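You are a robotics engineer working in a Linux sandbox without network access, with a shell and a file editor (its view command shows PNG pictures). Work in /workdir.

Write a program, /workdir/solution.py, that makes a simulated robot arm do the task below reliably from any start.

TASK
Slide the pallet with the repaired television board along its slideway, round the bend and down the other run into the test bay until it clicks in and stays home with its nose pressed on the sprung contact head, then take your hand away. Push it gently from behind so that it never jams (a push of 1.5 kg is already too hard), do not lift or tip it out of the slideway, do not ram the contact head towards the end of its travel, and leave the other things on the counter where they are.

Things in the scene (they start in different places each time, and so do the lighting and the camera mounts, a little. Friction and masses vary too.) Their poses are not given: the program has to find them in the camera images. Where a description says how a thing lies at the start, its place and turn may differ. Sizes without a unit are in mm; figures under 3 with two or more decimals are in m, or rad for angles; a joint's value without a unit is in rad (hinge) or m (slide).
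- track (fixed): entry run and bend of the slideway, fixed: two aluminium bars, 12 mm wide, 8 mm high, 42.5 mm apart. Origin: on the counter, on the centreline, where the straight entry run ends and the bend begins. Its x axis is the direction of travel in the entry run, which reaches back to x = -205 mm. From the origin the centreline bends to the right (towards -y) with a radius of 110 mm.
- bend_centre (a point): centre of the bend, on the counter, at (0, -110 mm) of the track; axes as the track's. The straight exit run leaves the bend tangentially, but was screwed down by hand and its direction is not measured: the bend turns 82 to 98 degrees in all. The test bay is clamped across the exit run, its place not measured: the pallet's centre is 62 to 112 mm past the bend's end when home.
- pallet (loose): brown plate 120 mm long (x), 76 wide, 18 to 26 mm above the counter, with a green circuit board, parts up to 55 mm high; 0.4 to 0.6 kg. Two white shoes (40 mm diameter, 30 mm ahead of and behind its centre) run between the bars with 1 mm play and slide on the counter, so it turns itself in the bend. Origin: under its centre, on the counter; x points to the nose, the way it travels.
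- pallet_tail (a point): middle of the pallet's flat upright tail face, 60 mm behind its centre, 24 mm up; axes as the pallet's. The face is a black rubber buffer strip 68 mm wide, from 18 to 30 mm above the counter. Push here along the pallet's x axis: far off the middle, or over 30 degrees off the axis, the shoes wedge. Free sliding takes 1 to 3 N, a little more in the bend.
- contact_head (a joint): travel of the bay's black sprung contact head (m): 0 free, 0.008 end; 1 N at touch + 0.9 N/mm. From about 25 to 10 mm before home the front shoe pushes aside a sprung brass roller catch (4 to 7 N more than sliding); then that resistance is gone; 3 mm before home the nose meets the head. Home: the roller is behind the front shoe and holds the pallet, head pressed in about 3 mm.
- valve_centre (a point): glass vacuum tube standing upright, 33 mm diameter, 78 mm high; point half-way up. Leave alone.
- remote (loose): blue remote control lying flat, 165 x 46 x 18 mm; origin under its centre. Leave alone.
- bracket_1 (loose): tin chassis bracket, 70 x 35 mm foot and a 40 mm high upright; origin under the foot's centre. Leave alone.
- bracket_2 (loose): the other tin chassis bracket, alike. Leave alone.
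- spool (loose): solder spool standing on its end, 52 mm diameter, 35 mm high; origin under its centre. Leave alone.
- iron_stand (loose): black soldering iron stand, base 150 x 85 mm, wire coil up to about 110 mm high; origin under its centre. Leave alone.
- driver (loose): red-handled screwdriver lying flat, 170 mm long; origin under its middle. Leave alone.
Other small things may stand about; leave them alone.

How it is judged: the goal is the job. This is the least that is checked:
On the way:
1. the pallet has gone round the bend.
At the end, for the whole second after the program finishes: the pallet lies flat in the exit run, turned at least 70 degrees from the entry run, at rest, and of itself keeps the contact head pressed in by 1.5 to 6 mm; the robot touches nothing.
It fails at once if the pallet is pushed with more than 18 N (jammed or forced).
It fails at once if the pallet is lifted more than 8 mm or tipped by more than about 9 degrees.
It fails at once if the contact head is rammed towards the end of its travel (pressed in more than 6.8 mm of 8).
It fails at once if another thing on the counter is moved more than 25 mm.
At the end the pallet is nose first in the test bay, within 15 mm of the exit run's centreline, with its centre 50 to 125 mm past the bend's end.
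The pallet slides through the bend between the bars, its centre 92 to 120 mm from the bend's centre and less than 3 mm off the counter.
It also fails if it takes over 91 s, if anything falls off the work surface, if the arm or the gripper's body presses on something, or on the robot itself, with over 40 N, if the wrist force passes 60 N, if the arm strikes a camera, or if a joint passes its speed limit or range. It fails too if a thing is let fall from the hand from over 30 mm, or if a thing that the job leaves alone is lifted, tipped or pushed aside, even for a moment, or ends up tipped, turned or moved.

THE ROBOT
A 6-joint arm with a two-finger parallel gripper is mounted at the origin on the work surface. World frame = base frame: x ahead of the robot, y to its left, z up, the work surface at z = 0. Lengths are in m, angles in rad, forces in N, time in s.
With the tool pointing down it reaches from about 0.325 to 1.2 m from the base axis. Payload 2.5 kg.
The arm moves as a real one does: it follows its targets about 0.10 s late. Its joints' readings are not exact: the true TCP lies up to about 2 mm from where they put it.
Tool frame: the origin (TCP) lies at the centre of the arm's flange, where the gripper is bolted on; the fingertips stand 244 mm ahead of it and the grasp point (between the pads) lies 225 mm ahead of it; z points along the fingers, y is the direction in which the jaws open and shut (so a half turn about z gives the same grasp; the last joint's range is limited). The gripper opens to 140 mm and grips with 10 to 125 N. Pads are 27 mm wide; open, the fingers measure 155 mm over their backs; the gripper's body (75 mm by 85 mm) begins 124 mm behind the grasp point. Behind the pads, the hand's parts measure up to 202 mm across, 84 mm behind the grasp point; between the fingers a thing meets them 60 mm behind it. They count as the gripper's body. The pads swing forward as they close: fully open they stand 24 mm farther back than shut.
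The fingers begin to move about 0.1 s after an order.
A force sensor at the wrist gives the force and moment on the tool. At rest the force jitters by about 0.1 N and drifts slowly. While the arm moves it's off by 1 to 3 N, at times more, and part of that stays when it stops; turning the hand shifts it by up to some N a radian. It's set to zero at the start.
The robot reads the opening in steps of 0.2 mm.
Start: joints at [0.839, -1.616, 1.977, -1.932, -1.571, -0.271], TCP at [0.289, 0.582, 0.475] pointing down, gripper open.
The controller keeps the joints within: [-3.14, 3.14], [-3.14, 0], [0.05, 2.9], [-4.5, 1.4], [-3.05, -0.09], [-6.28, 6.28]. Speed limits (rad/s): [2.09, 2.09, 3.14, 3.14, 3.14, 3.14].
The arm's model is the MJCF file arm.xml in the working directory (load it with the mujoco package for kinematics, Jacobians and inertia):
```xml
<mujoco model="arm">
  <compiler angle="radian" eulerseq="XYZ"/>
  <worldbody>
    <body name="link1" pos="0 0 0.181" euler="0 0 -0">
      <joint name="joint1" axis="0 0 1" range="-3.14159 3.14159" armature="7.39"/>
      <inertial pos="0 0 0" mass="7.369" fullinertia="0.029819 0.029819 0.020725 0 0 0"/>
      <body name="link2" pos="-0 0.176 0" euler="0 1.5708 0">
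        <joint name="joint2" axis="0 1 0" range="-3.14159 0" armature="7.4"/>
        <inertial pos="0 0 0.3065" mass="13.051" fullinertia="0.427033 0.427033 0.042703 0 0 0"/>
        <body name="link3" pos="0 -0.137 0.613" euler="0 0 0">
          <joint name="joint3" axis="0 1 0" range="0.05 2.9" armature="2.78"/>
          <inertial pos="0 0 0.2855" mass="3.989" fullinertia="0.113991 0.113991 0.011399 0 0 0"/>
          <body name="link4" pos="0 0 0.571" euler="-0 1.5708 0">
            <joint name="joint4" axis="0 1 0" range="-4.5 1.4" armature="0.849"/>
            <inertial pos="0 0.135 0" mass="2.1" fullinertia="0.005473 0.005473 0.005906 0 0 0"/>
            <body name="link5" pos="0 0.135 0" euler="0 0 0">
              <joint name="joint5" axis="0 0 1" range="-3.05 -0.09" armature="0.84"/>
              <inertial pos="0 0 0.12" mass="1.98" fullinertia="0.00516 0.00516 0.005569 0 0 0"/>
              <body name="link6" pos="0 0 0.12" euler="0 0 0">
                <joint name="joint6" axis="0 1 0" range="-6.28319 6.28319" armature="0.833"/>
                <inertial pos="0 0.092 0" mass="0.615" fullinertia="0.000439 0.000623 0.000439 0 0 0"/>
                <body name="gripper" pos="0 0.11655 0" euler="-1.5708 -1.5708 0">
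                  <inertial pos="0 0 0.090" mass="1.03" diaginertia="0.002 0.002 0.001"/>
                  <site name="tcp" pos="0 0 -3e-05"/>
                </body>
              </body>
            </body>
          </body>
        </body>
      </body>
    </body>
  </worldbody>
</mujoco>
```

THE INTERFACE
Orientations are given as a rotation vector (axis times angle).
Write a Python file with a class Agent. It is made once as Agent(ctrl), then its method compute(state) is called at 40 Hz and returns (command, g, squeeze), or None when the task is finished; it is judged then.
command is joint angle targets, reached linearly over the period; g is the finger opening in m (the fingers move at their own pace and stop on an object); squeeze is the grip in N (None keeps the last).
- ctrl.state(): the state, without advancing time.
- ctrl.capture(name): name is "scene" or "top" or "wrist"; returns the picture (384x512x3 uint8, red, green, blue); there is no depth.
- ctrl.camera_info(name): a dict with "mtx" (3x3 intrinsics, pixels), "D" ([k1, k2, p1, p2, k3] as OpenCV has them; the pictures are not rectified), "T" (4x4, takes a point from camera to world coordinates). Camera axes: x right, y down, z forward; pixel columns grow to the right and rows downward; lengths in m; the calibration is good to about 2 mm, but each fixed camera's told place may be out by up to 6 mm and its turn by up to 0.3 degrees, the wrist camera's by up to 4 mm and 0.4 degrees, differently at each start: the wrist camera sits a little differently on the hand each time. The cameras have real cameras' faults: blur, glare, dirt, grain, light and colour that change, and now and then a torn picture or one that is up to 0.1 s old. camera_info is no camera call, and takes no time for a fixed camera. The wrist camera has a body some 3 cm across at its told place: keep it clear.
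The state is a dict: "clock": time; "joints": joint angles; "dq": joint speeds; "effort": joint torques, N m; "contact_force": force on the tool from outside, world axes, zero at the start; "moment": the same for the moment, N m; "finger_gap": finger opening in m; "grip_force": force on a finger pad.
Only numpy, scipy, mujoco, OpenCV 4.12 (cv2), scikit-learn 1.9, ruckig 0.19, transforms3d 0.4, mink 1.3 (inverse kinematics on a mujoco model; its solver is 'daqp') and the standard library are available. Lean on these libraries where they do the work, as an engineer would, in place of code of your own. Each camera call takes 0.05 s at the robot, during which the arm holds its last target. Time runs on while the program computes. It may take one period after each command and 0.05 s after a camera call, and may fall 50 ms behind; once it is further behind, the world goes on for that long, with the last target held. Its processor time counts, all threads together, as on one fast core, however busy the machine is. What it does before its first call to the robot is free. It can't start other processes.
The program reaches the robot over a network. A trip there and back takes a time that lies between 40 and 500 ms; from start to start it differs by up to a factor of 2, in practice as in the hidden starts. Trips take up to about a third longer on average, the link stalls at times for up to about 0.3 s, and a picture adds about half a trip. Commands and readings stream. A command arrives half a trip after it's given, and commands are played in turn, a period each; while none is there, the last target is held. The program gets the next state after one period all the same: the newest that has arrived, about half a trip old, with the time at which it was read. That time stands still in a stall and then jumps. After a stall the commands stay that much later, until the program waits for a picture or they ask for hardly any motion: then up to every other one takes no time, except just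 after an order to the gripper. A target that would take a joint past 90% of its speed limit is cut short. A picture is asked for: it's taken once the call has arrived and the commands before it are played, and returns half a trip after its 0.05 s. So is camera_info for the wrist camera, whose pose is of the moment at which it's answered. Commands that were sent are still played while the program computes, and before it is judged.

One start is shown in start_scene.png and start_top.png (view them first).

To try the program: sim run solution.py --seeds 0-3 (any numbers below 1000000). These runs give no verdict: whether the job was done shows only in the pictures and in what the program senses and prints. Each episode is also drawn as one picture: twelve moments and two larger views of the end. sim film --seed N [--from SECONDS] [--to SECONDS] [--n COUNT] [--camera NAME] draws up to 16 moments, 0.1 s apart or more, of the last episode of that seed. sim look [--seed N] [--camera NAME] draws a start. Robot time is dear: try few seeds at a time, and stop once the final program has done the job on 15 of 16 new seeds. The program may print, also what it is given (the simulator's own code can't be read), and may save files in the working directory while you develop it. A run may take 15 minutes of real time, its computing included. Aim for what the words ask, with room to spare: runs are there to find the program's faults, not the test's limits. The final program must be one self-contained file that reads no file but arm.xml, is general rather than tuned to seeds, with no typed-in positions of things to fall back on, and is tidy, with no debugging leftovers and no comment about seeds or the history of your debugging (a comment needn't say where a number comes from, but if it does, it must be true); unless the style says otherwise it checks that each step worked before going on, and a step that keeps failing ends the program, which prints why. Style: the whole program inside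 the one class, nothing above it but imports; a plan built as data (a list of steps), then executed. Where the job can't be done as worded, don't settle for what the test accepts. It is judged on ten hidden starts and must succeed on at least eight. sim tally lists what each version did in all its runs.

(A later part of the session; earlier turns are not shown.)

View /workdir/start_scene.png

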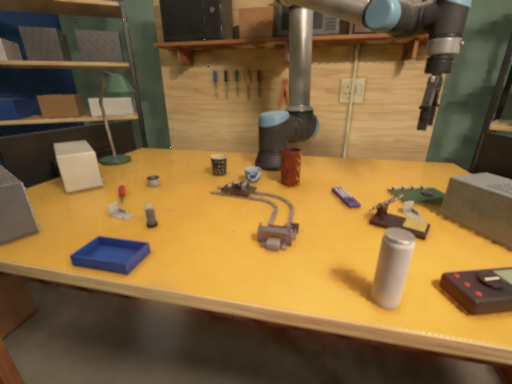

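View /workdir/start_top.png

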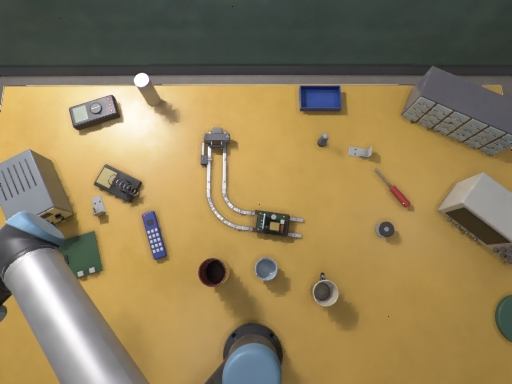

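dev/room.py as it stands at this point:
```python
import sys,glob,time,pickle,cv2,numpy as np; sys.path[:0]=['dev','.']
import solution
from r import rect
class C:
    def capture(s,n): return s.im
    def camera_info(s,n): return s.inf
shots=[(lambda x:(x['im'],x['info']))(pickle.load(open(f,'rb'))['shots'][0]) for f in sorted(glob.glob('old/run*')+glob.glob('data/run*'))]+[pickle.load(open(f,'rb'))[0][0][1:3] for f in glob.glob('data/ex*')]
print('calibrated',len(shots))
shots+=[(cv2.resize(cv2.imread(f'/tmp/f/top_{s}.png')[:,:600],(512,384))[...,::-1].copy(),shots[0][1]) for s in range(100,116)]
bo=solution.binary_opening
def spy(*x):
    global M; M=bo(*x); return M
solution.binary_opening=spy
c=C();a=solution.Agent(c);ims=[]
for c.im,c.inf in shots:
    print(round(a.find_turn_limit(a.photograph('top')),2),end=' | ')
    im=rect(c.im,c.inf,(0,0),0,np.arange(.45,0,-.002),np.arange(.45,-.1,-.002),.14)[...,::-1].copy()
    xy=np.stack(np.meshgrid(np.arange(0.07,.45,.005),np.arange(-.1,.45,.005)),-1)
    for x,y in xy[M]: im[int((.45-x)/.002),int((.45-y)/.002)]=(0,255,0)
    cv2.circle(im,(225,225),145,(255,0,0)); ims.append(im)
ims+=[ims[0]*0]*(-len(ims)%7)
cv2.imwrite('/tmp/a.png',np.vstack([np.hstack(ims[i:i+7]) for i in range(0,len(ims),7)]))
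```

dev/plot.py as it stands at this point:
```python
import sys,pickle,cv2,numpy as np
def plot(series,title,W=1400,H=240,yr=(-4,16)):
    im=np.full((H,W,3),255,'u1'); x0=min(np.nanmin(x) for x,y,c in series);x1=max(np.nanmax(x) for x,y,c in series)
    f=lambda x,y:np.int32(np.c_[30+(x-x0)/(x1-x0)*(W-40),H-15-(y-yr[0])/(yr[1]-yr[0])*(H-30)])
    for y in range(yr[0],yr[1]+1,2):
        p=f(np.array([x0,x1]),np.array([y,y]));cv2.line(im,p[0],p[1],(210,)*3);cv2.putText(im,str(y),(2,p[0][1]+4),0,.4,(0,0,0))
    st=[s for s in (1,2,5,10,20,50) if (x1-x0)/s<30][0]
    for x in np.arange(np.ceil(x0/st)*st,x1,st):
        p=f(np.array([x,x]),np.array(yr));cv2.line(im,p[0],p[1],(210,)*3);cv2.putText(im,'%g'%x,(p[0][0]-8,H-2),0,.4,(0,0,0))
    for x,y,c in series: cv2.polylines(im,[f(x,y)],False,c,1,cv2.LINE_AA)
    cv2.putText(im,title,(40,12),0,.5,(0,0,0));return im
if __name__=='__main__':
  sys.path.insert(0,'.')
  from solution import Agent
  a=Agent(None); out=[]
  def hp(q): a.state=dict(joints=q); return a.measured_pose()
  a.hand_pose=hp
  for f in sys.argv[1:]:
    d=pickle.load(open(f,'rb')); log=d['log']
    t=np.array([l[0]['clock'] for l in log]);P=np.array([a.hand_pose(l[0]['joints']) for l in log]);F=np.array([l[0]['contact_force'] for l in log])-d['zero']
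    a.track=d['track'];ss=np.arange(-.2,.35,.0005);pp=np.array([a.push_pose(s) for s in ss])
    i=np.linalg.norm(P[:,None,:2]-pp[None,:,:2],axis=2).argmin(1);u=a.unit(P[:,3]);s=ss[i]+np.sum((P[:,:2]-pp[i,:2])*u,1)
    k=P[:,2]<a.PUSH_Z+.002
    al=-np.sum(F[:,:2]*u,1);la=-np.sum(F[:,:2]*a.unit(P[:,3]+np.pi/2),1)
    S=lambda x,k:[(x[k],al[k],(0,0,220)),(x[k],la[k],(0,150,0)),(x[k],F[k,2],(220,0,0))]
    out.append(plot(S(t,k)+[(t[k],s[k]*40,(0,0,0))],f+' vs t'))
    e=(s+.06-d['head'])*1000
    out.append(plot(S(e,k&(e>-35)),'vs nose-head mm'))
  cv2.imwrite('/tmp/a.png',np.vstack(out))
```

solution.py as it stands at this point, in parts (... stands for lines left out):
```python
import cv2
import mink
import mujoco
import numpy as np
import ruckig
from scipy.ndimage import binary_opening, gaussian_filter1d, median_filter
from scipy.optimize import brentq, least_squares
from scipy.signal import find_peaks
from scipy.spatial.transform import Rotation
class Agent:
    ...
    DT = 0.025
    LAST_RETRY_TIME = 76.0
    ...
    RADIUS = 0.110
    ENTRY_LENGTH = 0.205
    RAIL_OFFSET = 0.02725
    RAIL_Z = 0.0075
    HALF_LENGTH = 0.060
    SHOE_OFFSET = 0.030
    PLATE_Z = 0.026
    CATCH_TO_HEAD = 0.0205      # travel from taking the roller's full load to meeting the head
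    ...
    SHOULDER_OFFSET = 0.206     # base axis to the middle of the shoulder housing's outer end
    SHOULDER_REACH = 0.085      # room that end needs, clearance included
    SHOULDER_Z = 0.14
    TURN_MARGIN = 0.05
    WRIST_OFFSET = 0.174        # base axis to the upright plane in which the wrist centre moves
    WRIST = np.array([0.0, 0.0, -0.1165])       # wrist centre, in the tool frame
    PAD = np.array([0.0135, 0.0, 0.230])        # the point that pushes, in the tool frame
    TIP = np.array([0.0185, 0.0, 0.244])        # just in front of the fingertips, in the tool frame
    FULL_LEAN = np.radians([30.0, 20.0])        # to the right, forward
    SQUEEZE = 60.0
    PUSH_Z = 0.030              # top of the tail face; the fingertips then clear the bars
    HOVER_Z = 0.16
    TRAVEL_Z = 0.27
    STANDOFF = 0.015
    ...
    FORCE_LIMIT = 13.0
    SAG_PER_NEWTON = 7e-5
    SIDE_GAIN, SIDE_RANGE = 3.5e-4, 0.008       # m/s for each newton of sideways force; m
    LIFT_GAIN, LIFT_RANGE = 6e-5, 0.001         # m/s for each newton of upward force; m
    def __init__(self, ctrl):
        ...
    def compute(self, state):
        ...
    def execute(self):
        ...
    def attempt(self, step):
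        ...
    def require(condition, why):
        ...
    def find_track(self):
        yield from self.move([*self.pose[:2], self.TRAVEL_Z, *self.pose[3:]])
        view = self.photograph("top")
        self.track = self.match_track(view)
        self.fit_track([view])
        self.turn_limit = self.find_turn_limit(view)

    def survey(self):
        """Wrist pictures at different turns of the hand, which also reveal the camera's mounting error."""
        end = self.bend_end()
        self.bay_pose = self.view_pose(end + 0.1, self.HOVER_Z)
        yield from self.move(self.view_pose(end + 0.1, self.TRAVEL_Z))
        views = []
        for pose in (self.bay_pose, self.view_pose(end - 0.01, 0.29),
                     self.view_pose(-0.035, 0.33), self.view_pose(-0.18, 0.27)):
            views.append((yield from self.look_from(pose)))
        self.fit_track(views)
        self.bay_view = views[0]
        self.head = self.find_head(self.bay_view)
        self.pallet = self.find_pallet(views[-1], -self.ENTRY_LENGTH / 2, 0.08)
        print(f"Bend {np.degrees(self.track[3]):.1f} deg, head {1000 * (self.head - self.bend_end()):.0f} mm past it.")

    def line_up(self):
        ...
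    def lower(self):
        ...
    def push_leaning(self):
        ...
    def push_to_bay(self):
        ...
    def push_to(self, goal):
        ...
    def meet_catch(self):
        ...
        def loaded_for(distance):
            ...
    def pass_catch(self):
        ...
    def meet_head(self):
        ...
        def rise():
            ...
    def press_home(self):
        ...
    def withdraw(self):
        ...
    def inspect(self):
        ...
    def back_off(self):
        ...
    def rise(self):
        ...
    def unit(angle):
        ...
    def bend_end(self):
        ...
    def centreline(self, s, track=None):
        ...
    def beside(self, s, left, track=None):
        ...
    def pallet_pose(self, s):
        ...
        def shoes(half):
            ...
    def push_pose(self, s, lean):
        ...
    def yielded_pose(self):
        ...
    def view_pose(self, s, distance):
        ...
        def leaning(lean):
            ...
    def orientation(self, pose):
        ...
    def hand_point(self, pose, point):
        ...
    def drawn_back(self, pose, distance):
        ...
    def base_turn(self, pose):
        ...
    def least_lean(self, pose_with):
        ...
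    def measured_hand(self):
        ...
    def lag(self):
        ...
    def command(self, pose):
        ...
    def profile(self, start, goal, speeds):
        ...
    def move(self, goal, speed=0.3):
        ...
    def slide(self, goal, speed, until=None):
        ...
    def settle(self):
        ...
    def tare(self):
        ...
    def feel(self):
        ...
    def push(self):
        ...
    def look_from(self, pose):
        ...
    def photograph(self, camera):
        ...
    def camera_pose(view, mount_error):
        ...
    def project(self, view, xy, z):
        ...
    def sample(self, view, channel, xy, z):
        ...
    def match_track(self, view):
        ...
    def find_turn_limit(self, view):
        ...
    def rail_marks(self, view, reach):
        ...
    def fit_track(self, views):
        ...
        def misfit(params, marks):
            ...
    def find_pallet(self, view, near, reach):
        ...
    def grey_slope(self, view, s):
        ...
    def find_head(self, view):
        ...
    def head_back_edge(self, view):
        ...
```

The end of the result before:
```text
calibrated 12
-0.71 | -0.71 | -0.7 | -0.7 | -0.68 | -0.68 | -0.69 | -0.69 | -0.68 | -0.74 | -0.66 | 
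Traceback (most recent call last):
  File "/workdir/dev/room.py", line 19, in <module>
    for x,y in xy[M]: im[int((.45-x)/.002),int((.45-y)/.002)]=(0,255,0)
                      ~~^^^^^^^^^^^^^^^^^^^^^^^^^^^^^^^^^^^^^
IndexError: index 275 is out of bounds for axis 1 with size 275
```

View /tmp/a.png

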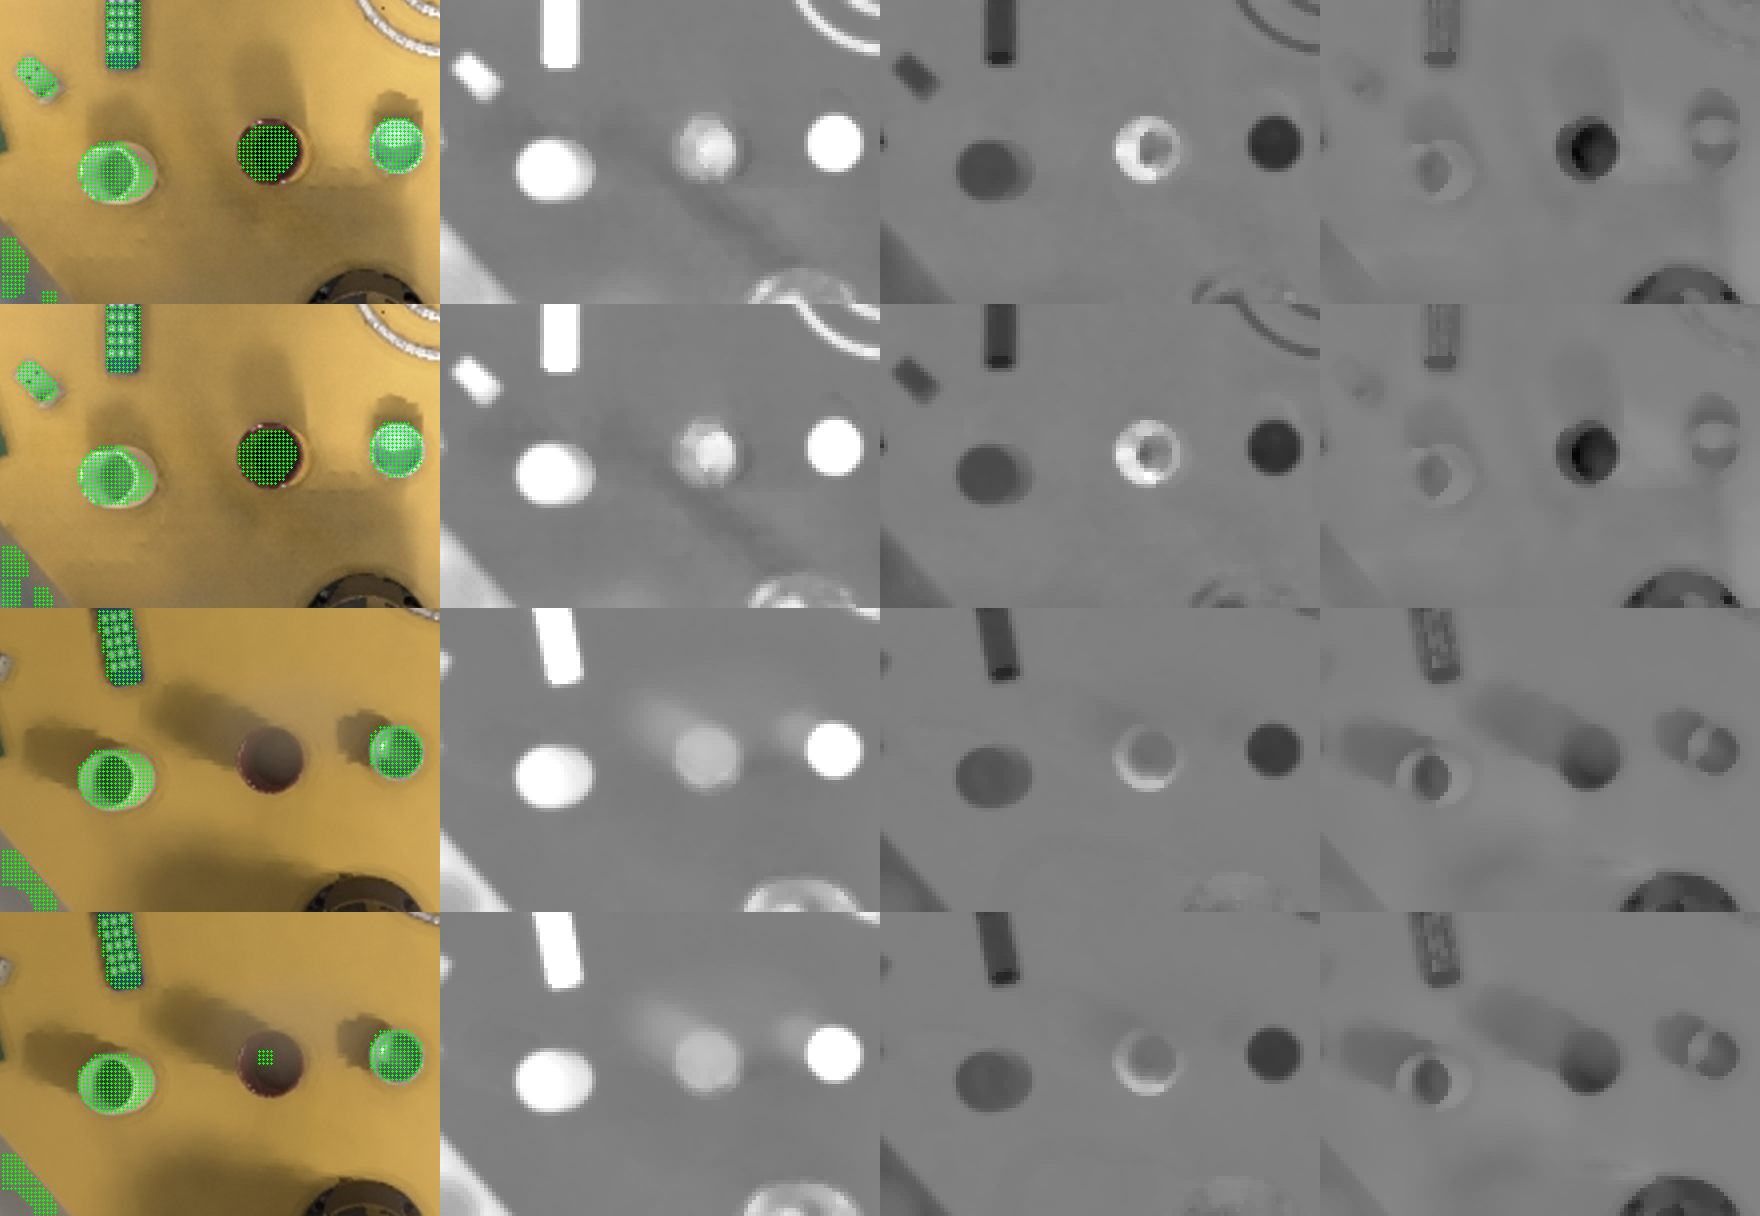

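```bash
cd /workdir; sed -i 's/int((.45-y)\/.002)\]/min(274,int((.45-y)\/.002))]/' dev/room.py; python dev/room.py
```

View /tmp/a.png

```text
calibrated 12
-0.71 | -0.71 | -0.7 | -0.7 | -0.68 | -0.68 | -0.69 | -0.69 | -0.68 | -0.74 | -0.66 | -0.74 | -0.68 | -0.82 | -0.69 | -1.34 | -0.68 | -0.74 | -0.73 | -0.76 | -0.63 | -1.39 | -0.71 | -0.46 | -0.78 | -0.75 | -0.74 | -0.79 |
```

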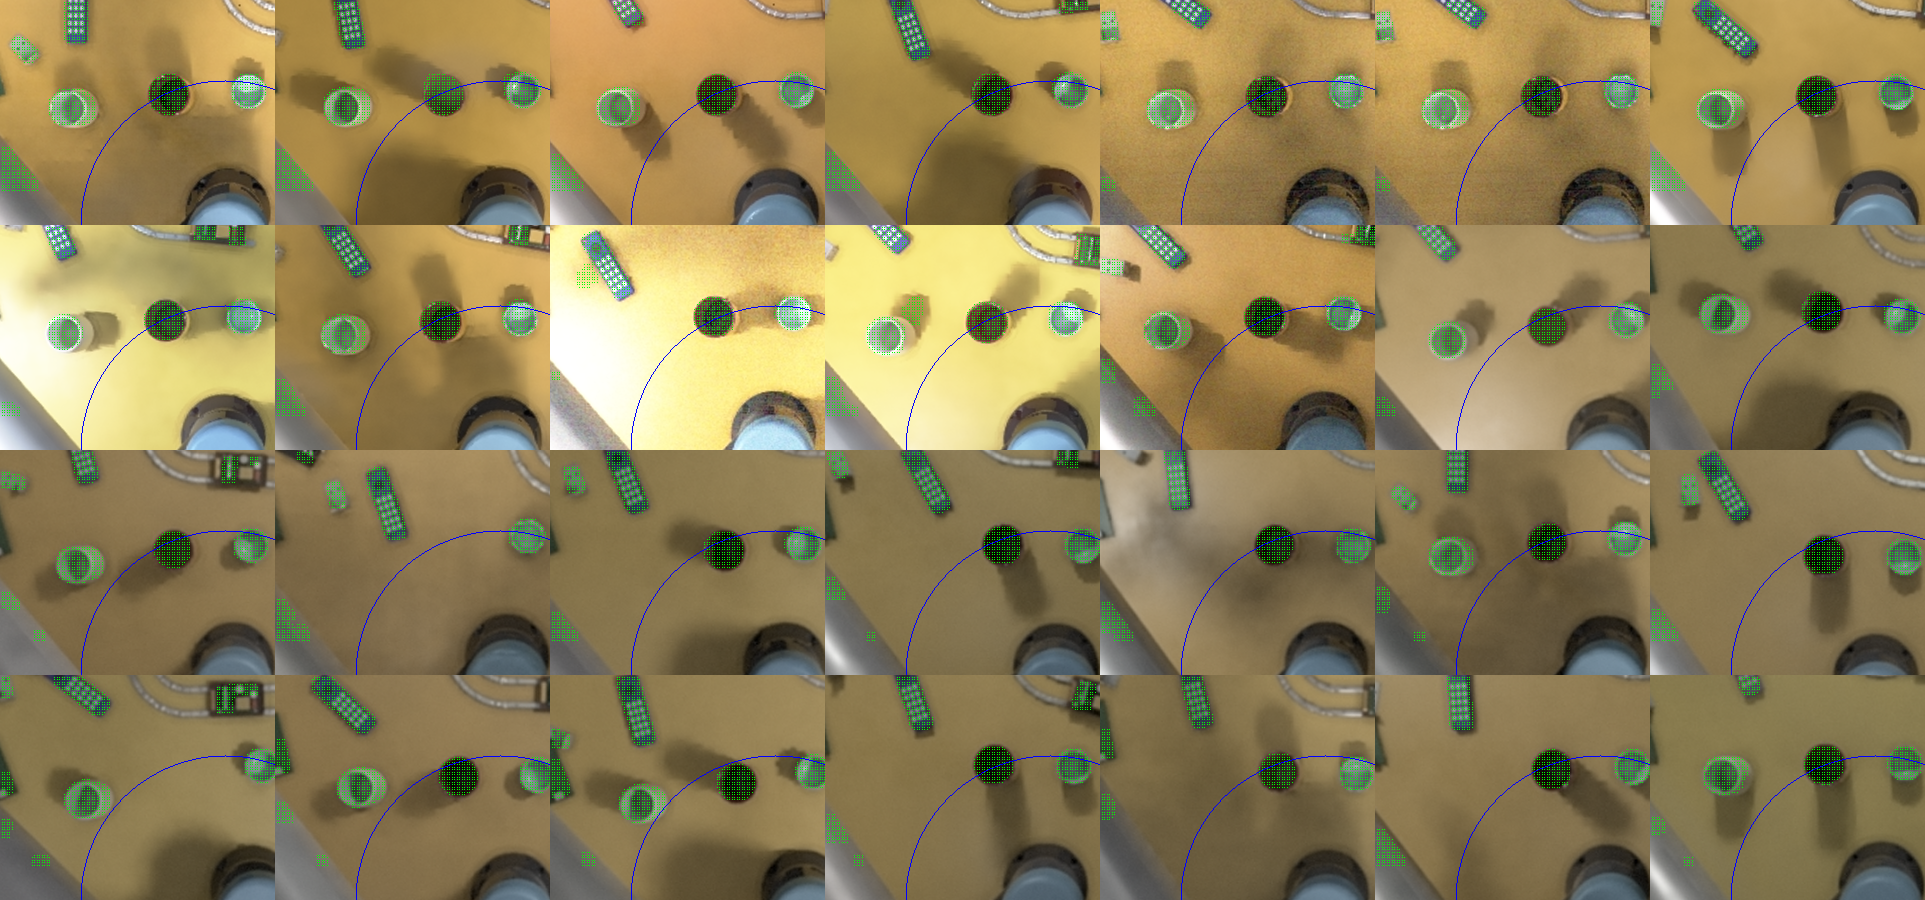

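```bash
cd /workdir; cat solution.py dev/hook.py > dev/logged.py; sed 's/self.turn_limit = self.find_turn_limit(view)/self.turn_limit = -0.1/' dev/logged.py > dev/forced.py; mv data/run_0485* old; sim run dev/logged.py --seeds 111; sim run dev/forced.py --seeds 9; sim tally | tail -3; python dev/plot.py data/run*; cp $(sim film --seed 9 --from 13 --to 38 --n 6 --camera scene | sed 's/picture: //') /tmp/b.png
```

```text
seed 111: ran (68.68 s, 0.78 s of it while the program computed)
  peaks (forces smoothed over 0.04 s; joint_speed as a share of its limit): {'wrist_N': 8.11, 'joint_speed': 0.39}
  printed:
    Bend 85.0 deg, head 141 mm past it.
    Base turn limited to -0.71 rad; the hand takes 55% of its full lean.
    Head met 20.9 mm after the catch.
    By touch the head stays pressed in 2.8 mm.
    By sight the head stays pressed in 3.5 mm.
    Done: the pallet is home.
    data/run_0485_0123.pkl
seed 111 drawn, picture: /workdir/pics/film_33_111.png
1 run
seed 9: ran (82.11 s, 0.48 s of it while the program computed)
  peaks (forces smoothed over 0.04 s; joint_speed as a share of its limit): {'wrist_N': 3.41, 'joint_speed': 0.34}
  printed:
    Bend 85.6 deg, head 126 mm past it.
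    Base turn limited to -0.10 rad; the hand takes 100% of its full lean.
    meet the catch: no roller catch was felt
    meet the catch: no roller catch was felt
    Stopped: could not meet the catch.
    data/run_0501_0121.pkl
seed 9 drawn, picture: /workdir/pics/film_34_9.png
1 run
version 8, dev/logged.py: 1 runs, on seeds 111; peak wrist force 8 N, highest fall 0 mm, largest shift of a thing to be left alone 0 mm
version 9, dev/forced.py: 1 runs, on seeds 9; peak wrist force 3 N, highest fall 0 mm, largest shift of a thing to be left alone 0 mm
The program as it stands hasn't run.
Traceback (most recent call last):
  File "/workdir/dev/plot.py", line 20, in <module>
    t=np.array([l[0]['clock'] for l in log]);P=np.array([a.hand_pose(l[0]['joints']) for l in log]);F=np.array([l[0]['contact_force'] for l in log])-d['zero']
                                                         ~~~~~~~~~~~^^^^^^^^^^^^^^^^
  File "/workdir/dev/plot.py", line 16, in hp
    def hp(q): a.state=dict(joints=q); return a.measured_pose()
                                              ^^^^^^^^^^^^^^^
AttributeError: 'Agent' object has no attribute 'measured_pose'. Did you mean: 'measured_hand'?
```

```bash
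cd /workdir; python - <<'E'
s=open('solution.py').read()
a='''        self.bay_pose = self.view_pose(end + 0.1, self.HOVER_Z)
        yield from self.move(self.view_pose(end + 0.1, self.TRAVEL_Z))
'''
b='''        point, heading = self.centreline(end + 0.1)
        self.bay_pose = np.array([*point, self.HOVER_Z, heading, 0.0])
        yield from self.move([*point, self.TRAVEL_Z, heading, 0.0])
'''
assert a in s; open('solution.py','w').write(s.replace(a,b))
p=open('dev/plot.py').read()
p=p.replace("return a.measured_pose()","p,R=a.measured_hand(); return np.r_[p,np.arctan2(R[1,0],R[0,0])]").replace("a.push_pose(s)","a.push_pose(s,0)").replace("    out.append(plot(S(e,k&(e>-35)),'vs nose-head mm'))\n","")
open('dev/plot.py','w').write(p)
E
python dev/plot.py data/run*
```

View /tmp/a.png

View /tmp/b.png

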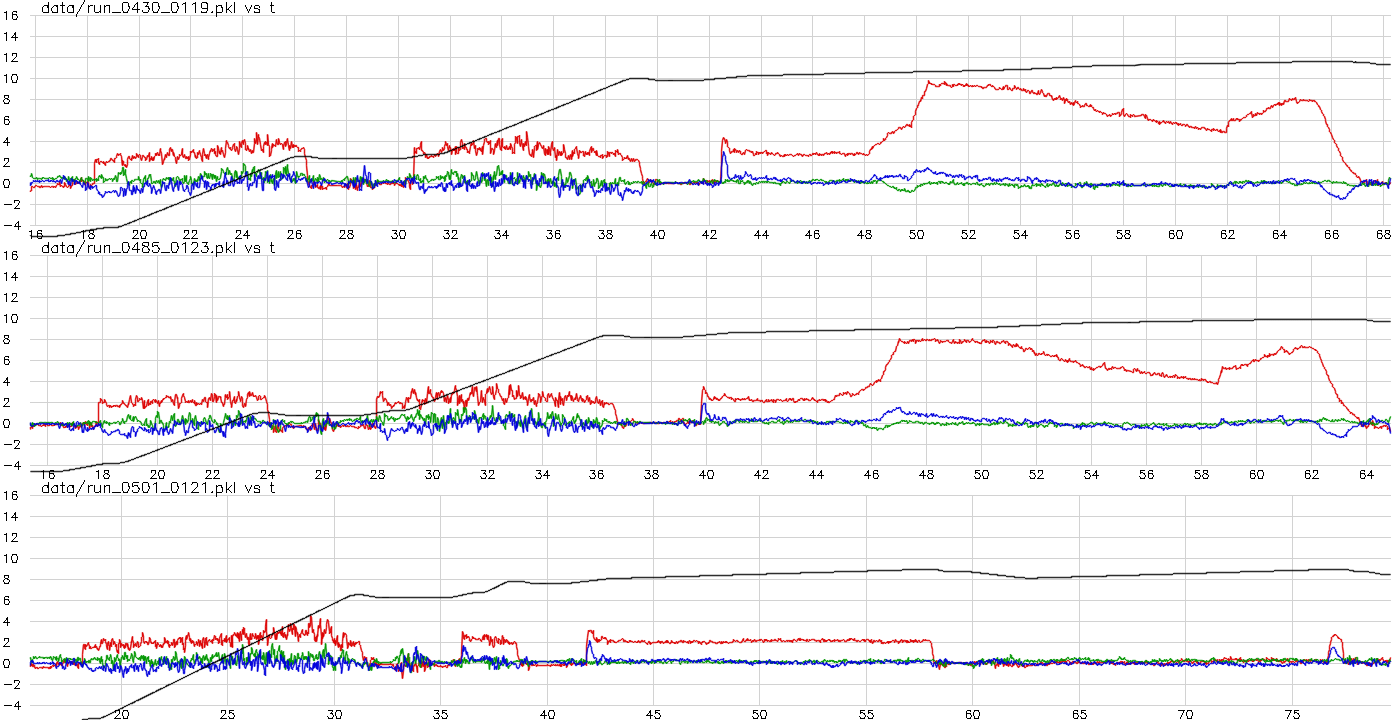

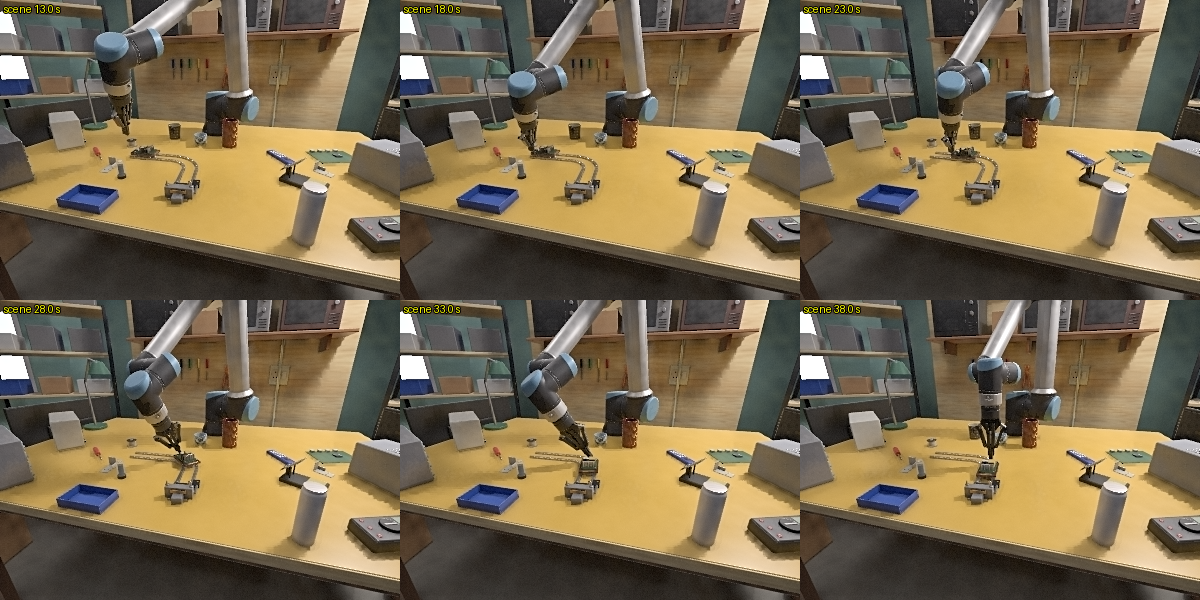

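```bash
cd /workdir; sed -n 1,190p solution.py; awk 'length>120' solution.py
```

```bash
cd /workdir; sim run solution.py --seeds 200-207 | grep -v drawn; sim tally solution.py | tail -1
```

```text
import cv2
import mink
import mujoco
import numpy as np
import ruckig
from scipy.ndimage import binary_opening, gaussian_filter1d, median_filter
from scipy.optimize import brentq, least_squares
from scipy.signal import find_peaks
from scipy.spatial.transform import Rotation


class Agent:
    """Pushes the pallet round the slideway and into the test bay with the shut fingers.

    The cameras give the slideway, the pallet and the bay; the last 30 mm are done by touch.
    A hand pose is (x, y, z, yaw, lean): the point on the pads' front edge that pushes, the
    direction of the push, and the share of FULL_LEAN by which the hand is off the vertical.
    The track is (x, y, yaw, bend angle); s is the distance along its centreline from the bend's start.
    A step is a generator of joint targets that raises RuntimeError if its check fails.
    """

    DT = 0.025
    LAST_RETRY_TIME = 76.0

    # Slideway, pallet and bay
    RADIUS = 0.110
    ENTRY_LENGTH = 0.205
    RAIL_OFFSET = 0.02725
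    RAIL_Z = 0.0075
    HALF_LENGTH = 0.060
    SHOE_OFFSET = 0.030
    PLATE_Z = 0.026
    CATCH_TO_HEAD = 0.0205      # travel from taking the roller's full load to meeting the head

    # Arm and hand
    SHOULDER_OFFSET = 0.206     # base axis to the middle of the shoulder housing's outer end
    SHOULDER_REACH = 0.085      # room that end needs, clearance included
    SHOULDER_Z = 0.14
    TURN_MARGIN = 0.05
    WRIST_OFFSET = 0.174        # base axis to the upright plane in which the wrist centre moves
    WRIST = np.array([0.0, 0.0, -0.1165])       # wrist centre, in the tool frame
    PAD = np.array([0.0135, 0.0, 0.230])        # the point that pushes, in the tool frame
    TIP = np.array([0.0185, 0.0, 0.244])        # just in front of the fingertips, in the tool frame
    FULL_LEAN = np.radians([30.0, 20.0])        # to the right, forward
    SQUEEZE = 60.0
    PUSH_Z = 0.030              # top of the tail face; the fingertips then clear the bars
    HOVER_Z = 0.16
    TRAVEL_Z = 0.27
    STANDOFF = 0.015

    # Pushing
    FORCE_LIMIT = 13.0
    SAG_PER_NEWTON = 7e-5
    SIDE_GAIN, SIDE_RANGE = 3.5e-4, 0.008       # m/s for each newton of sideways force; m
    LIFT_GAIN, LIFT_RANGE = 6e-5, 0.001         # m/s for each newton of upward force; m

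    def __init__(self, ctrl):
        self.ctrl = ctrl
        self.arm = mink.Configuration(mujoco.MjModel.from_xml_path("arm.xml"))
        self.ik_task = mink.FrameTask("tcp", "site", 1.0, 1.0)
        self.state = self.q = self.pose = None
        self.track = self.bay_view = self.bay_pose = None
        self.mount_error = np.zeros(6)
        self.turn_limit = None              # lowest base angle that keeps the shoulder off other things
        self.lean = 0.0
        self.pallet = self.head = None      # s of the pallet's centre and the head's face, as seen
        self.catch = self.touch = None      # s of the pallet on meeting roller and head, as felt
        self.s = None                       # s of the pallet that the hand's target corresponds to
        self.side = self.lift = 0.0         # how far the fingers have yielded to the left and upward
        self.zero, self.load = np.zeros(3), np.zeros(3)
        self.trace = []                     # (measured s, push) during the last slide
        self.press_depth = 0.0042
        self.plan = [
            dict(name="find the slideway", run=self.find_track, tries=3),
            dict(name="survey slideway, pallet and bay", run=self.survey, tries=2),
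            dict(name="line up over the tail", run=self.line_up, tries=3),
            dict(name="lower the fingers", run=self.lower, tries=2, recover=self.rise),
            dict(name="push until the hand can stand upright", run=self.push_leaning, tries=3, recover=self.back_off),
            dict(name="push round the bend", run=self.push_to_bay, tries=3, recover=self.back_off),
            dict(name="meet the catch", run=self.meet_catch, tries=2, recover=self.back_off),
            dict(name="push past the catch", run=self.pass_catch, tries=2, recover=self.back_off),
            dict(name="meet the head", run=self.meet_head, tries=1),
            dict(name="press home and let go", run=self.press_home, tries=2),
            dict(name="take the hand away", run=self.withdraw, tries=1),
            dict(name="look at the head", run=self.inspect, tries=3),
        ]
        self.targets = self.execute()

    def compute(self, state):
        self.state = state
        q = next(self.targets, None)
        return None if q is None else (q, 0.0, self.SQUEEZE)

    def execute(self):
        self.q = np.array(self.state["joints"])
        point, R = self.measured_hand()
        self.pose = np.array([*point, np.arctan2(R[1, 0], R[0, 0]), 0.0])
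        for step in self.plan:
            if not (yield from self.attempt(step)):
                print(f"Stopped: could not {step['name']}.")
                yield from self.withdraw()
                return
        print("Done: the pallet is home.")

    def attempt(self, step):
        for _ in range(step["tries"]):
            try:
                yield from step["run"]()
                return True
            except RuntimeError as why:
                print(f"{step['name']}: {why}")
            if "recover" in step:
                yield from step["recover"]()
            if self.state["clock"] > self.LAST_RETRY_TIME:
                break
        return False

    @staticmethod
    def require(condition, why):
        if not condition:
            raise RuntimeError(why)

    # ------------------------------------------------------------------ steps

    def find_track(self):
        yield from self.move([*self.pose[:2], self.TRAVEL_Z, *self.pose[3:]])
        view = self.photograph("top")
        self.track = self.match_track(view)
        self.fit_track([view])
        self.turn_limit = self.find_turn_limit(view)

    def survey(self):
        """Wrist pictures at different turns of the hand, which also reveal the camera's mounting error."""
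        end = self.bend_end()
        point, heading = self.centreline(end + 0.1)
        self.bay_pose = np.array([*point, self.HOVER_Z, heading, 0.0])
        yield from self.move([*point, self.TRAVEL_Z, heading, 0.0])
        views = []
        for pose in (self.bay_pose, self.view_pose(end - 0.01, 0.29),
                     self.view_pose(-0.035, 0.33), self.view_pose(-0.18, 0.27)):
            views.append((yield from self.look_from(pose)))
        self.fit_track(views)
        self.bay_view = views[0]
        self.head = self.find_head(self.bay_view)
        self.pallet = self.find_pallet(views[-1], -self.ENTRY_LENGTH / 2, 0.08)
        print(f"Bend {np.degrees(self.track[3]):.1f} deg, head {1000 * (self.head - self.bend_end()):.0f} mm past it.")

    def line_up(self):
        """A second, closer look must agree with the first before the fingers go down."""
        self.s = self.pallet - self.STANDOFF
        self.lean = self.least_lean(lambda lean: self.push_pose(self.s, lean))
        view = yield from self.look_from(self.drawn_back(self.push_pose(self.s, self.lean), 0.13))
        before, self.pallet = self.pallet, self.find_pallet(view, self.pallet, 0.04)
        self.require(abs(self.pallet - before) < 0.005, "two looks at the pallet disagree")
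        print(f"Base turn limited to {self.turn_limit:.2f} rad; the hand takes {self.lean:.0%} of its full lean.")

    def lower(self):
        goal = self.push_pose(self.s, self.lean)
        yield from self.move(self.drawn_back(goal, 0.035))
        yield from self.tare()
        for q in self.move(goal, 0.025):
            yield q
            self.feel()
            self.require(np.linalg.norm(self.load) < 5.0, "the fingers met something on the way down")

    def push_leaning(self):
        """The lean changes only with the fingers off the pallet, since it shifts the force reading."""
        if self.lean == 0.0:
            return
        stops = np.arange(self.pallet + 0.015, self.bend_end(), 0.005)
        clear = [s for s in stops if self.base_turn(self.push_pose(s, 0.0)) > self.turn_limit]
        yield from self.push_to(clear[0] if clear else stops[-1])
        self.lean = 0.0
        yield from self.move(self.yielded_pose())

    def push_to_bay(self):
        """Ends a little short of the roller."""
        yield from self.push_to(self.head - self.HALF_LENGTH - self.CATCH_TO_HEAD - 0.0145)

    def push_to(self, goal):
        yield from self.tare()
        yield from self.slide(min(max(self.s, self.pallet) + 0.005, goal), 0.012)
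        yield from self.slide(goal, 0.025)
        yield from self.back_off()
        yield from self.settle()
        seen = self.find_pallet(self.photograph("wrist"), goal, 0.015)
        self.require(abs(seen - goal) < 0.008, "the pallet is not in front of the fingers")
        self.pallet = goal

    def meet_catch(self):
```

```text
seed 200: ran (69.65 s, 0.77 s of it while the program computed)
  peaks (forces smoothed over 0.04 s; joint_speed as a share of its limit): {'wrist_N': 8.39, 'joint_speed': 0.4}
  printed:
    Bend 92.0 deg, head 122 mm past it.
    Base turn limited to -0.67 rad; the hand takes 40% of its full lean.
    Head met 20.7 mm after the catch.
    By touch the head stays pressed in 2.7 mm.
    By sight the head stays pressed in 3.0 mm.
    Done: the pallet is home.
seed 201: ran (71.0 s, 0.86 s of it while the program computed)
  peaks (forces smoothed over 0.04 s; joint_speed as a share of its limit): {'wrist_N': 9.07, 'joint_speed': 0.4}
  printed:
    Bend 89.4 deg, head 165 mm past it.
    Base turn limited to -0.69 rad; the hand takes 20% of its full lean.
    Head met 20.8 mm after the catch.
    By touch the head stays pressed in 2.6 mm.
    By sight the head stays pressed in 2.5 mm.
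    Done: the pallet is home.
seed 202: ran (67.79 s, 0.71 s of it while the program computed)
  peaks (forces smoothed over 0.04 s; joint_speed as a share of its limit): {'wrist_N': 7.21, 'joint_speed': 0.4}
  printed:
    Bend 84.8 deg, head 130 mm past it.
    Base turn limited to -0.69 rad; the hand takes 10% of its full lean.
    Head met 20.6 mm after the catch.
    By touch the head stays pressed in 2.9 mm.
    By sight the head stays pressed in 2.0 mm.
    Done: the pallet is home.
seed 203: ran (64.33 s, 0.75 s of it while the program computed)
  peaks (forces smoothed over 0.04 s; joint_speed as a share of its limit): {'wrist_N': 9.16, 'joint_speed': 0.39}
  printed:
    Bend 91.0 deg, head 154 mm past it.
    Base turn limited to -0.67 rad; the hand takes 0% of its full lean.
    Head met 20.1 mm after the catch.
    By touch the head stays pressed in 2.5 mm.
    By sight the head stays pressed in 3.7 mm.
    Done: the pallet is home.
seed 204: ran (70.4 s, 0.71 s of it while the program computed)
  peaks (forces smoothed over 0.04 s; joint_speed as a share of its limit): {'wrist_N': 8.0, 'joint_speed': 0.39}
  printed:
    Bend 93.7 deg, head 168 mm past it.
    Base turn limited to -0.72 rad; the hand takes 15% of its full lean.
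    Head met 20.5 mm after the catch.
    By touch the head stays pressed in 2.8 mm.
    By sight the head stays pressed in 2.8 mm.
    Done: the pallet is home.
seed 205: ran (69.46 s, 0.77 s of it while the program computed)
  peaks (forces smoothed over 0.04 s; joint_speed as a share of its limit): {'wrist_N': 8.33, 'joint_speed': 0.4}
  printed:
    Bend 96.7 deg, head 139 mm past it.
    Base turn limited to -0.68 rad; the hand takes 30% of its full lean.
    Head met 20.7 mm after the catch.
    By touch the head stays pressed in 2.7 mm.
    By sight the head stays pressed in 2.6 mm.
    Done: the pallet is home.
seed 206: ran (68.46 s, 0.68 s of it while the program computed)
  peaks (forces smoothed over 0.04 s; joint_speed as a share of its limit): {'wrist_N': 9.03, 'joint_speed': 0.41}
  printed:
    Bend 84.2 deg, head 151 mm past it.
    Base turn limited to -0.69 rad; the hand takes 15% of its full lean.
    Head met 20.6 mm after the catch.
    By touch the head stays pressed in 2.6 mm.
    By sight the head stays pressed in 2.9 mm.
    Done: the pallet is home.
seed 207: ran (63.63 s, 0.6 s of it while the program computed)
  peaks (forces smoothed over 0.04 s; joint_speed as a share of its limit): {'wrist_N': 8.51, 'joint_speed': 0.4}
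  printed:
    Bend 93.8 deg, head 152 mm past it.
    Base turn limited to -1.23 rad; the hand takes 0% of its full lean.
    Head met 20.6 mm after the catch.
    By touch the head stays pressed in 2.7 mm.
    By sight the head stays pressed in 2.8 mm.
    Done: the pallet is home.
8 run
version 10, solution.py as it stands: 8 runs, on seeds 200-207; peak wrist force 9 N, highest fall 0 mm, largest shift of a thing to be left alone 0 mm
```

```bash
cd /workdir; sim run solution.py --seeds 208-215 | grep -v drawn; sim tally solution.py; python -c "
import cv2,glob,numpy as np
ims=[]
for s in range(200,216):
    im=cv2.imread(sorted(glob.glob(f'pics/film_*_{s}.png'))[-1]); ims.append(np.hstack([im[0:225,0:300],im[450:675,900:1200],cv2.resize(im[700:1000,200:440],(180,225))]))
cv2.imwrite('/tmp/a.png',np.vstack([np.hstack(ims[i:i+2]) for i in range(0,16,2)]))"
```

View /tmp/a.png

```text
seed 208: ran (69.06 s, 0.84 s of it while the program computed)
  peaks (forces smoothed over 0.04 s; joint_speed as a share of its limit): {'wrist_N': 8.43, 'joint_speed': 0.4}
  printed:
    Bend 82.6 deg, head 133 mm past it.
    Base turn limited to -0.69 rad; the hand takes 50% of its full lean.
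    Head met 20.8 mm after the catch.
    By touch the head stays pressed in 2.7 mm.
    By sight the head stays pressed in 4.0 mm.
    Done: the pallet is home.
seed 209: ran (65.57 s, 0.81 s of it while the program computed)
  peaks (forces smoothed over 0.04 s; joint_speed as a share of its limit): {'wrist_N': 7.51, 'joint_speed': 0.39}
  printed:
    Bend 96.9 deg, head 165 mm past it.
    Base turn limited to -1.27 rad; the hand takes 0% of its full lean.
    Head met 20.8 mm after the catch.
    By touch the head stays pressed in 2.7 mm.
    By sight the head stays pressed in 2.6 mm.
    Done: the pallet is home.
seed 210: ran (69.21 s, 0.73 s of it while the program computed)
  peaks (forces smoothed over 0.04 s; joint_speed as a share of its limit): {'wrist_N': 7.77, 'joint_speed': 0.39}
  printed:
    Bend 90.8 deg, head 159 mm past it.
    Base turn limited to -0.70 rad; the hand takes 5% of its full lean.
    Head met 20.7 mm after the catch.
    By touch the head stays pressed in 2.8 mm.
    look at the head: the head looks pressed in 7.3 mm
    By sight the head stays pressed in 3.1 mm.
    Done: the pallet is home.
seed 211: ran (62.99 s, 0.76 s of it while the program computed)
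  peaks (forces smoothed over 0.04 s; joint_speed as a share of its limit): {'wrist_N': 8.2, 'joint_speed': 0.4}
  printed:
    Bend 89.0 deg, head 126 mm past it.
    Base turn limited to -0.67 rad; the hand takes 0% of its full lean.
    Head met 20.8 mm after the catch.
    By touch the head stays pressed in 2.7 mm.
    By sight the head stays pressed in 3.6 mm.
    Done: the pallet is home.
seed 212: ran (67.64 s, 0.78 s of it while the program computed)
  peaks (forces smoothed over 0.04 s; joint_speed as a share of its limit): {'wrist_N': 8.95, 'joint_speed': 0.4}
  printed:
    Bend 87.9 deg, head 132 mm past it.
    Base turn limited to -0.71 rad; the hand takes 20% of its full lean.
    Head met 20.7 mm after the catch.
    By touch the head stays pressed in 2.6 mm.
    By sight the head stays pressed in 2.3 mm.
    Done: the pallet is home.
seed 213: ran (71.58 s, 0.75 s of it while the program computed)
  peaks (forces smoothed over 0.04 s; joint_speed as a share of its limit): {'wrist_N': 7.34, 'joint_speed': 0.39}
  printed:
    Bend 96.9 deg, head 132 mm past it.
    Base turn limited to -0.66 rad; the hand takes 65% of its full lean.
    Head met 20.8 mm after the catch.
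    By touch the head stays pressed in 2.8 mm.
    By sight the head stays pressed in 2.7 mm.
    Done: the pallet is home.
seed 214: ran (68.05 s, 0.75 s of it while the program computed)
  peaks (forces smoothed over 0.04 s; joint_speed as a share of its limit): {'wrist_N': 9.15, 'joint_speed': 0.4}
  printed:
    Bend 97.9 deg, head 143 mm past it.
    Base turn limited to -0.66 rad; the hand takes 10% of its full lean.
    Head met 20.6 mm after the catch.
    By touch the head stays pressed in 2.6 mm.
    By sight the head stays pressed in 2.6 mm.
    Done: the pallet is home.
seed 215: ran (69.74 s, 0.7 s of it while the program computed)
  peaks (forces smoothed over 0.04 s; joint_speed as a share of its limit): {'wrist_N': 9.11, 'joint_speed': 0.4}
  printed:
    Bend 89.0 deg, head 164 mm past it.
    Base turn limited to -0.68 rad; the hand takes 30% of its full lean.
    Head met 20.6 mm after the catch.
    By touch the head stays pressed in 2.6 mm.
    By sight the head stays pressed in 2.7 mm.
    Done: the pallet is home.
8 run
version 1, dev/explore.py: 2 runs, on seeds 1-2; peak wrist force 2 N, highest fall 0 mm, largest shift of a thing to be left alone 0 mm
version 2, dev/logged.py: 2 runs, on seeds 1-2; peak wrist force 14 N, highest fall 0 mm, largest shift of a thing to be left alone 0 mm
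version 3, dev/logged.py: 2 runs, on seeds 1-2; peak wrist force 11 N, highest fall 0 mm, largest shift of a thing to be left alone 0 mm
version 4, dev/logged.py: 4 runs, on seeds 3-6; peak wrist force 16 N, highest fall 0 mm, largest shift of a thing to be left alone 0 mm
version 5, dev/logged.py: 4 runs, on seeds 6-9; peak wrist force 10 N, highest fall 0 mm, largest shift of a thing to be left alone 0 mm
version 6, solution.py: 16 runs, on seeds 100-115; peak wrist force 10 N, highest fall 0 mm, largest shift of a thing to be left alone 6 mm
version 7, dev/logged.py: 2 runs, on seeds 107,111; peak wrist force 9 N, highest fall 0 mm, largest shift of a thing to be left alone 2 mm
version 8, dev/logged.py: 1 runs, on seeds 111; peak wrist force 8 N, highest fall 0 mm, largest shift of a thing to be left alone 0 mm
version 9, dev/forced.py: 1 runs, on seeds 9; peak wrist force 3 N, highest fall 0 mm, largest shift of a thing to be left alone 0 mm
version 10, solution.py as it stands: 16 runs, on seeds 200-215; peak wrist force 9 N, highest fall 0 mm, largest shift of a thing to be left alone 0 mm
```

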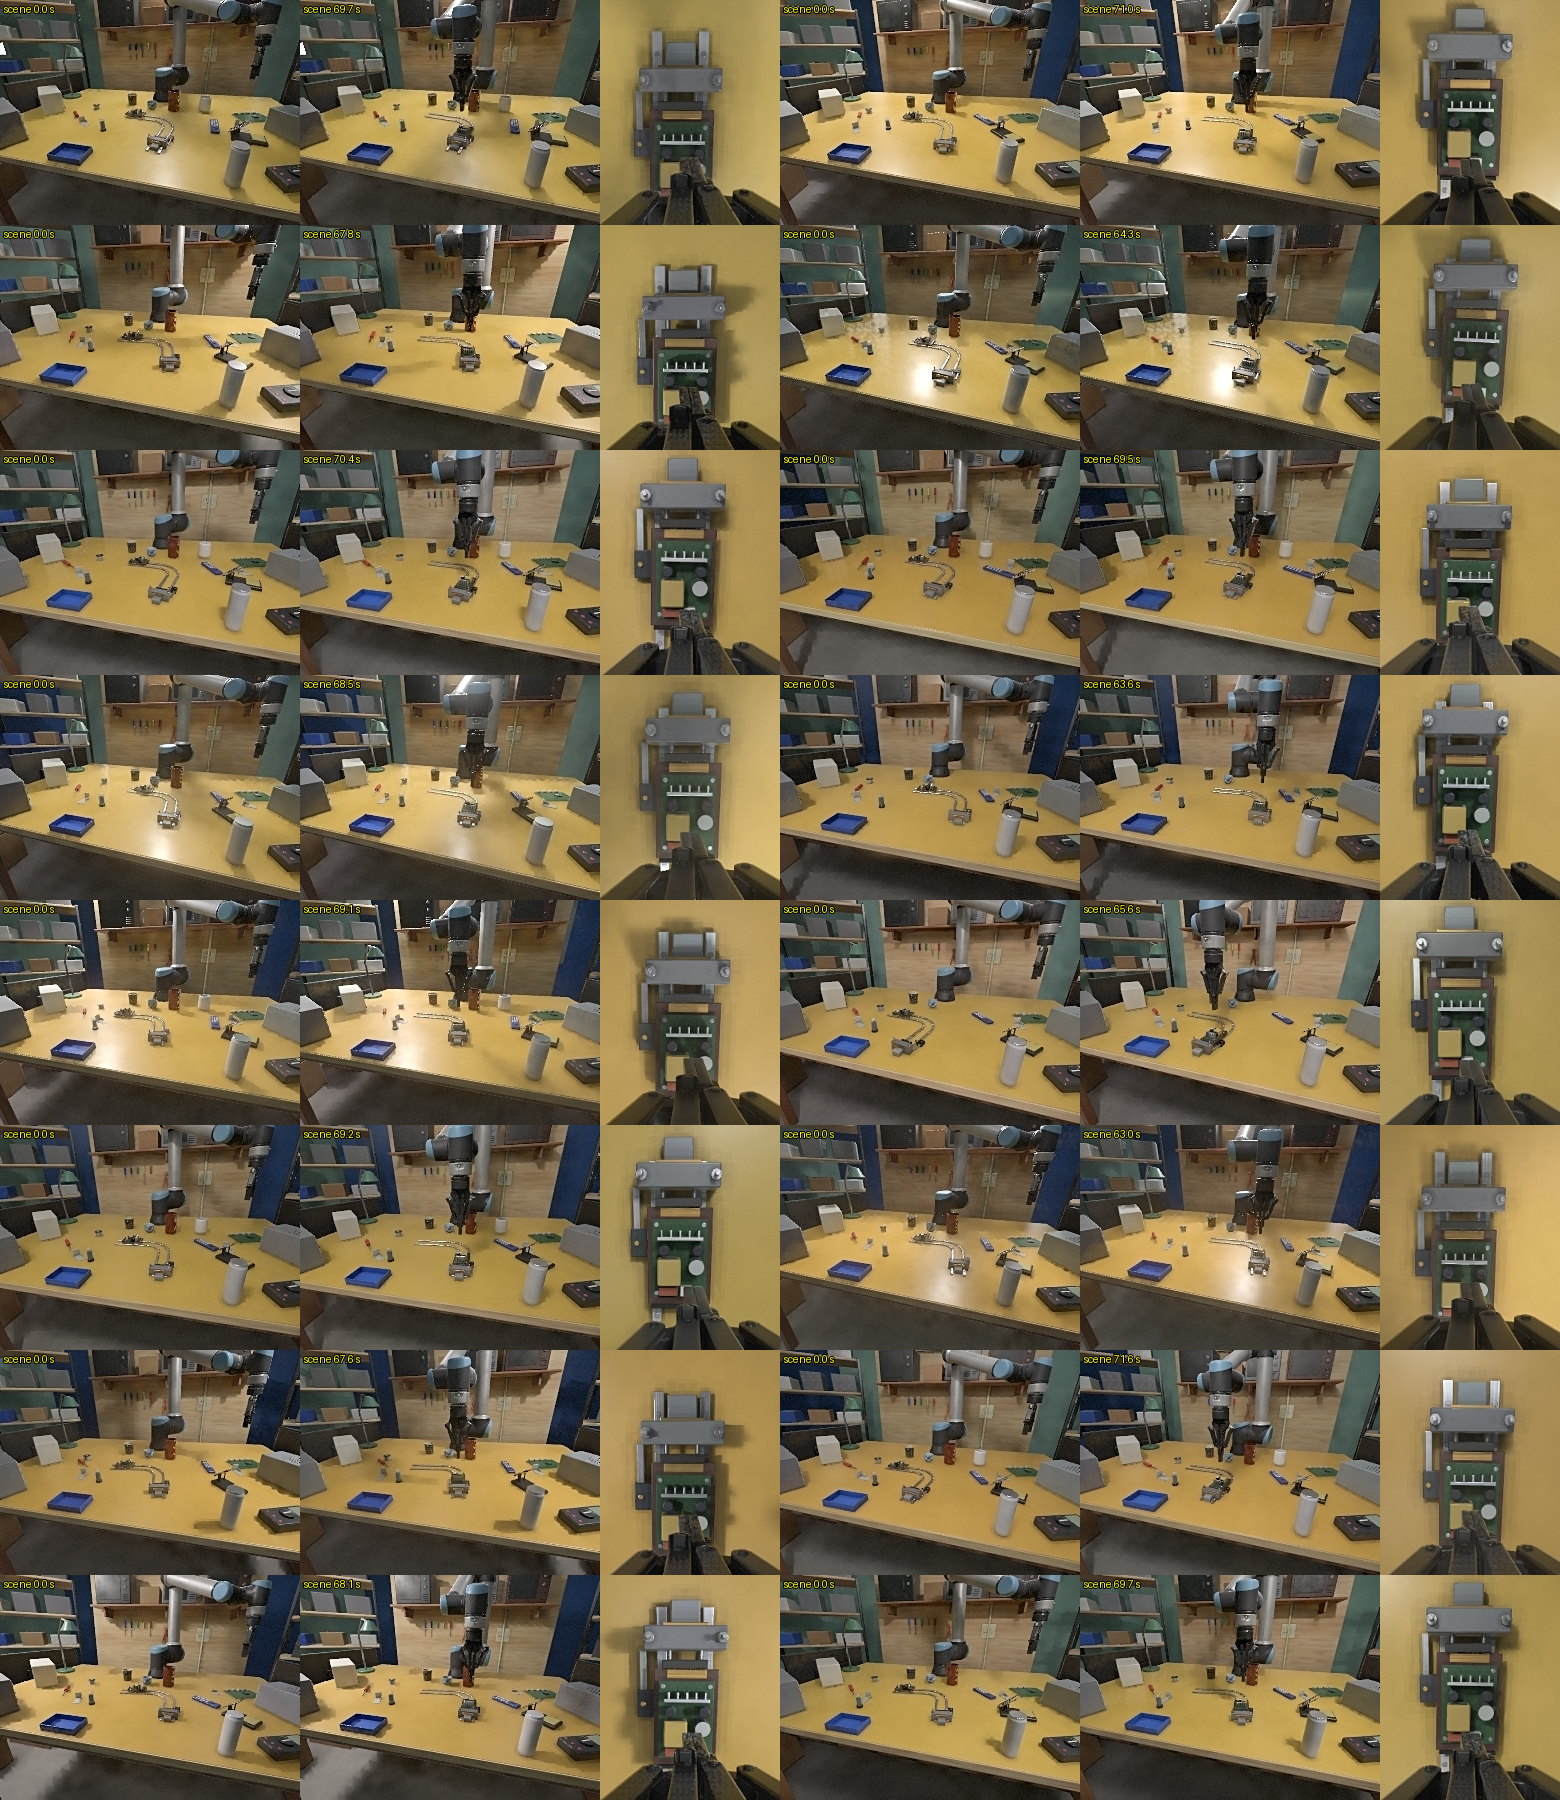

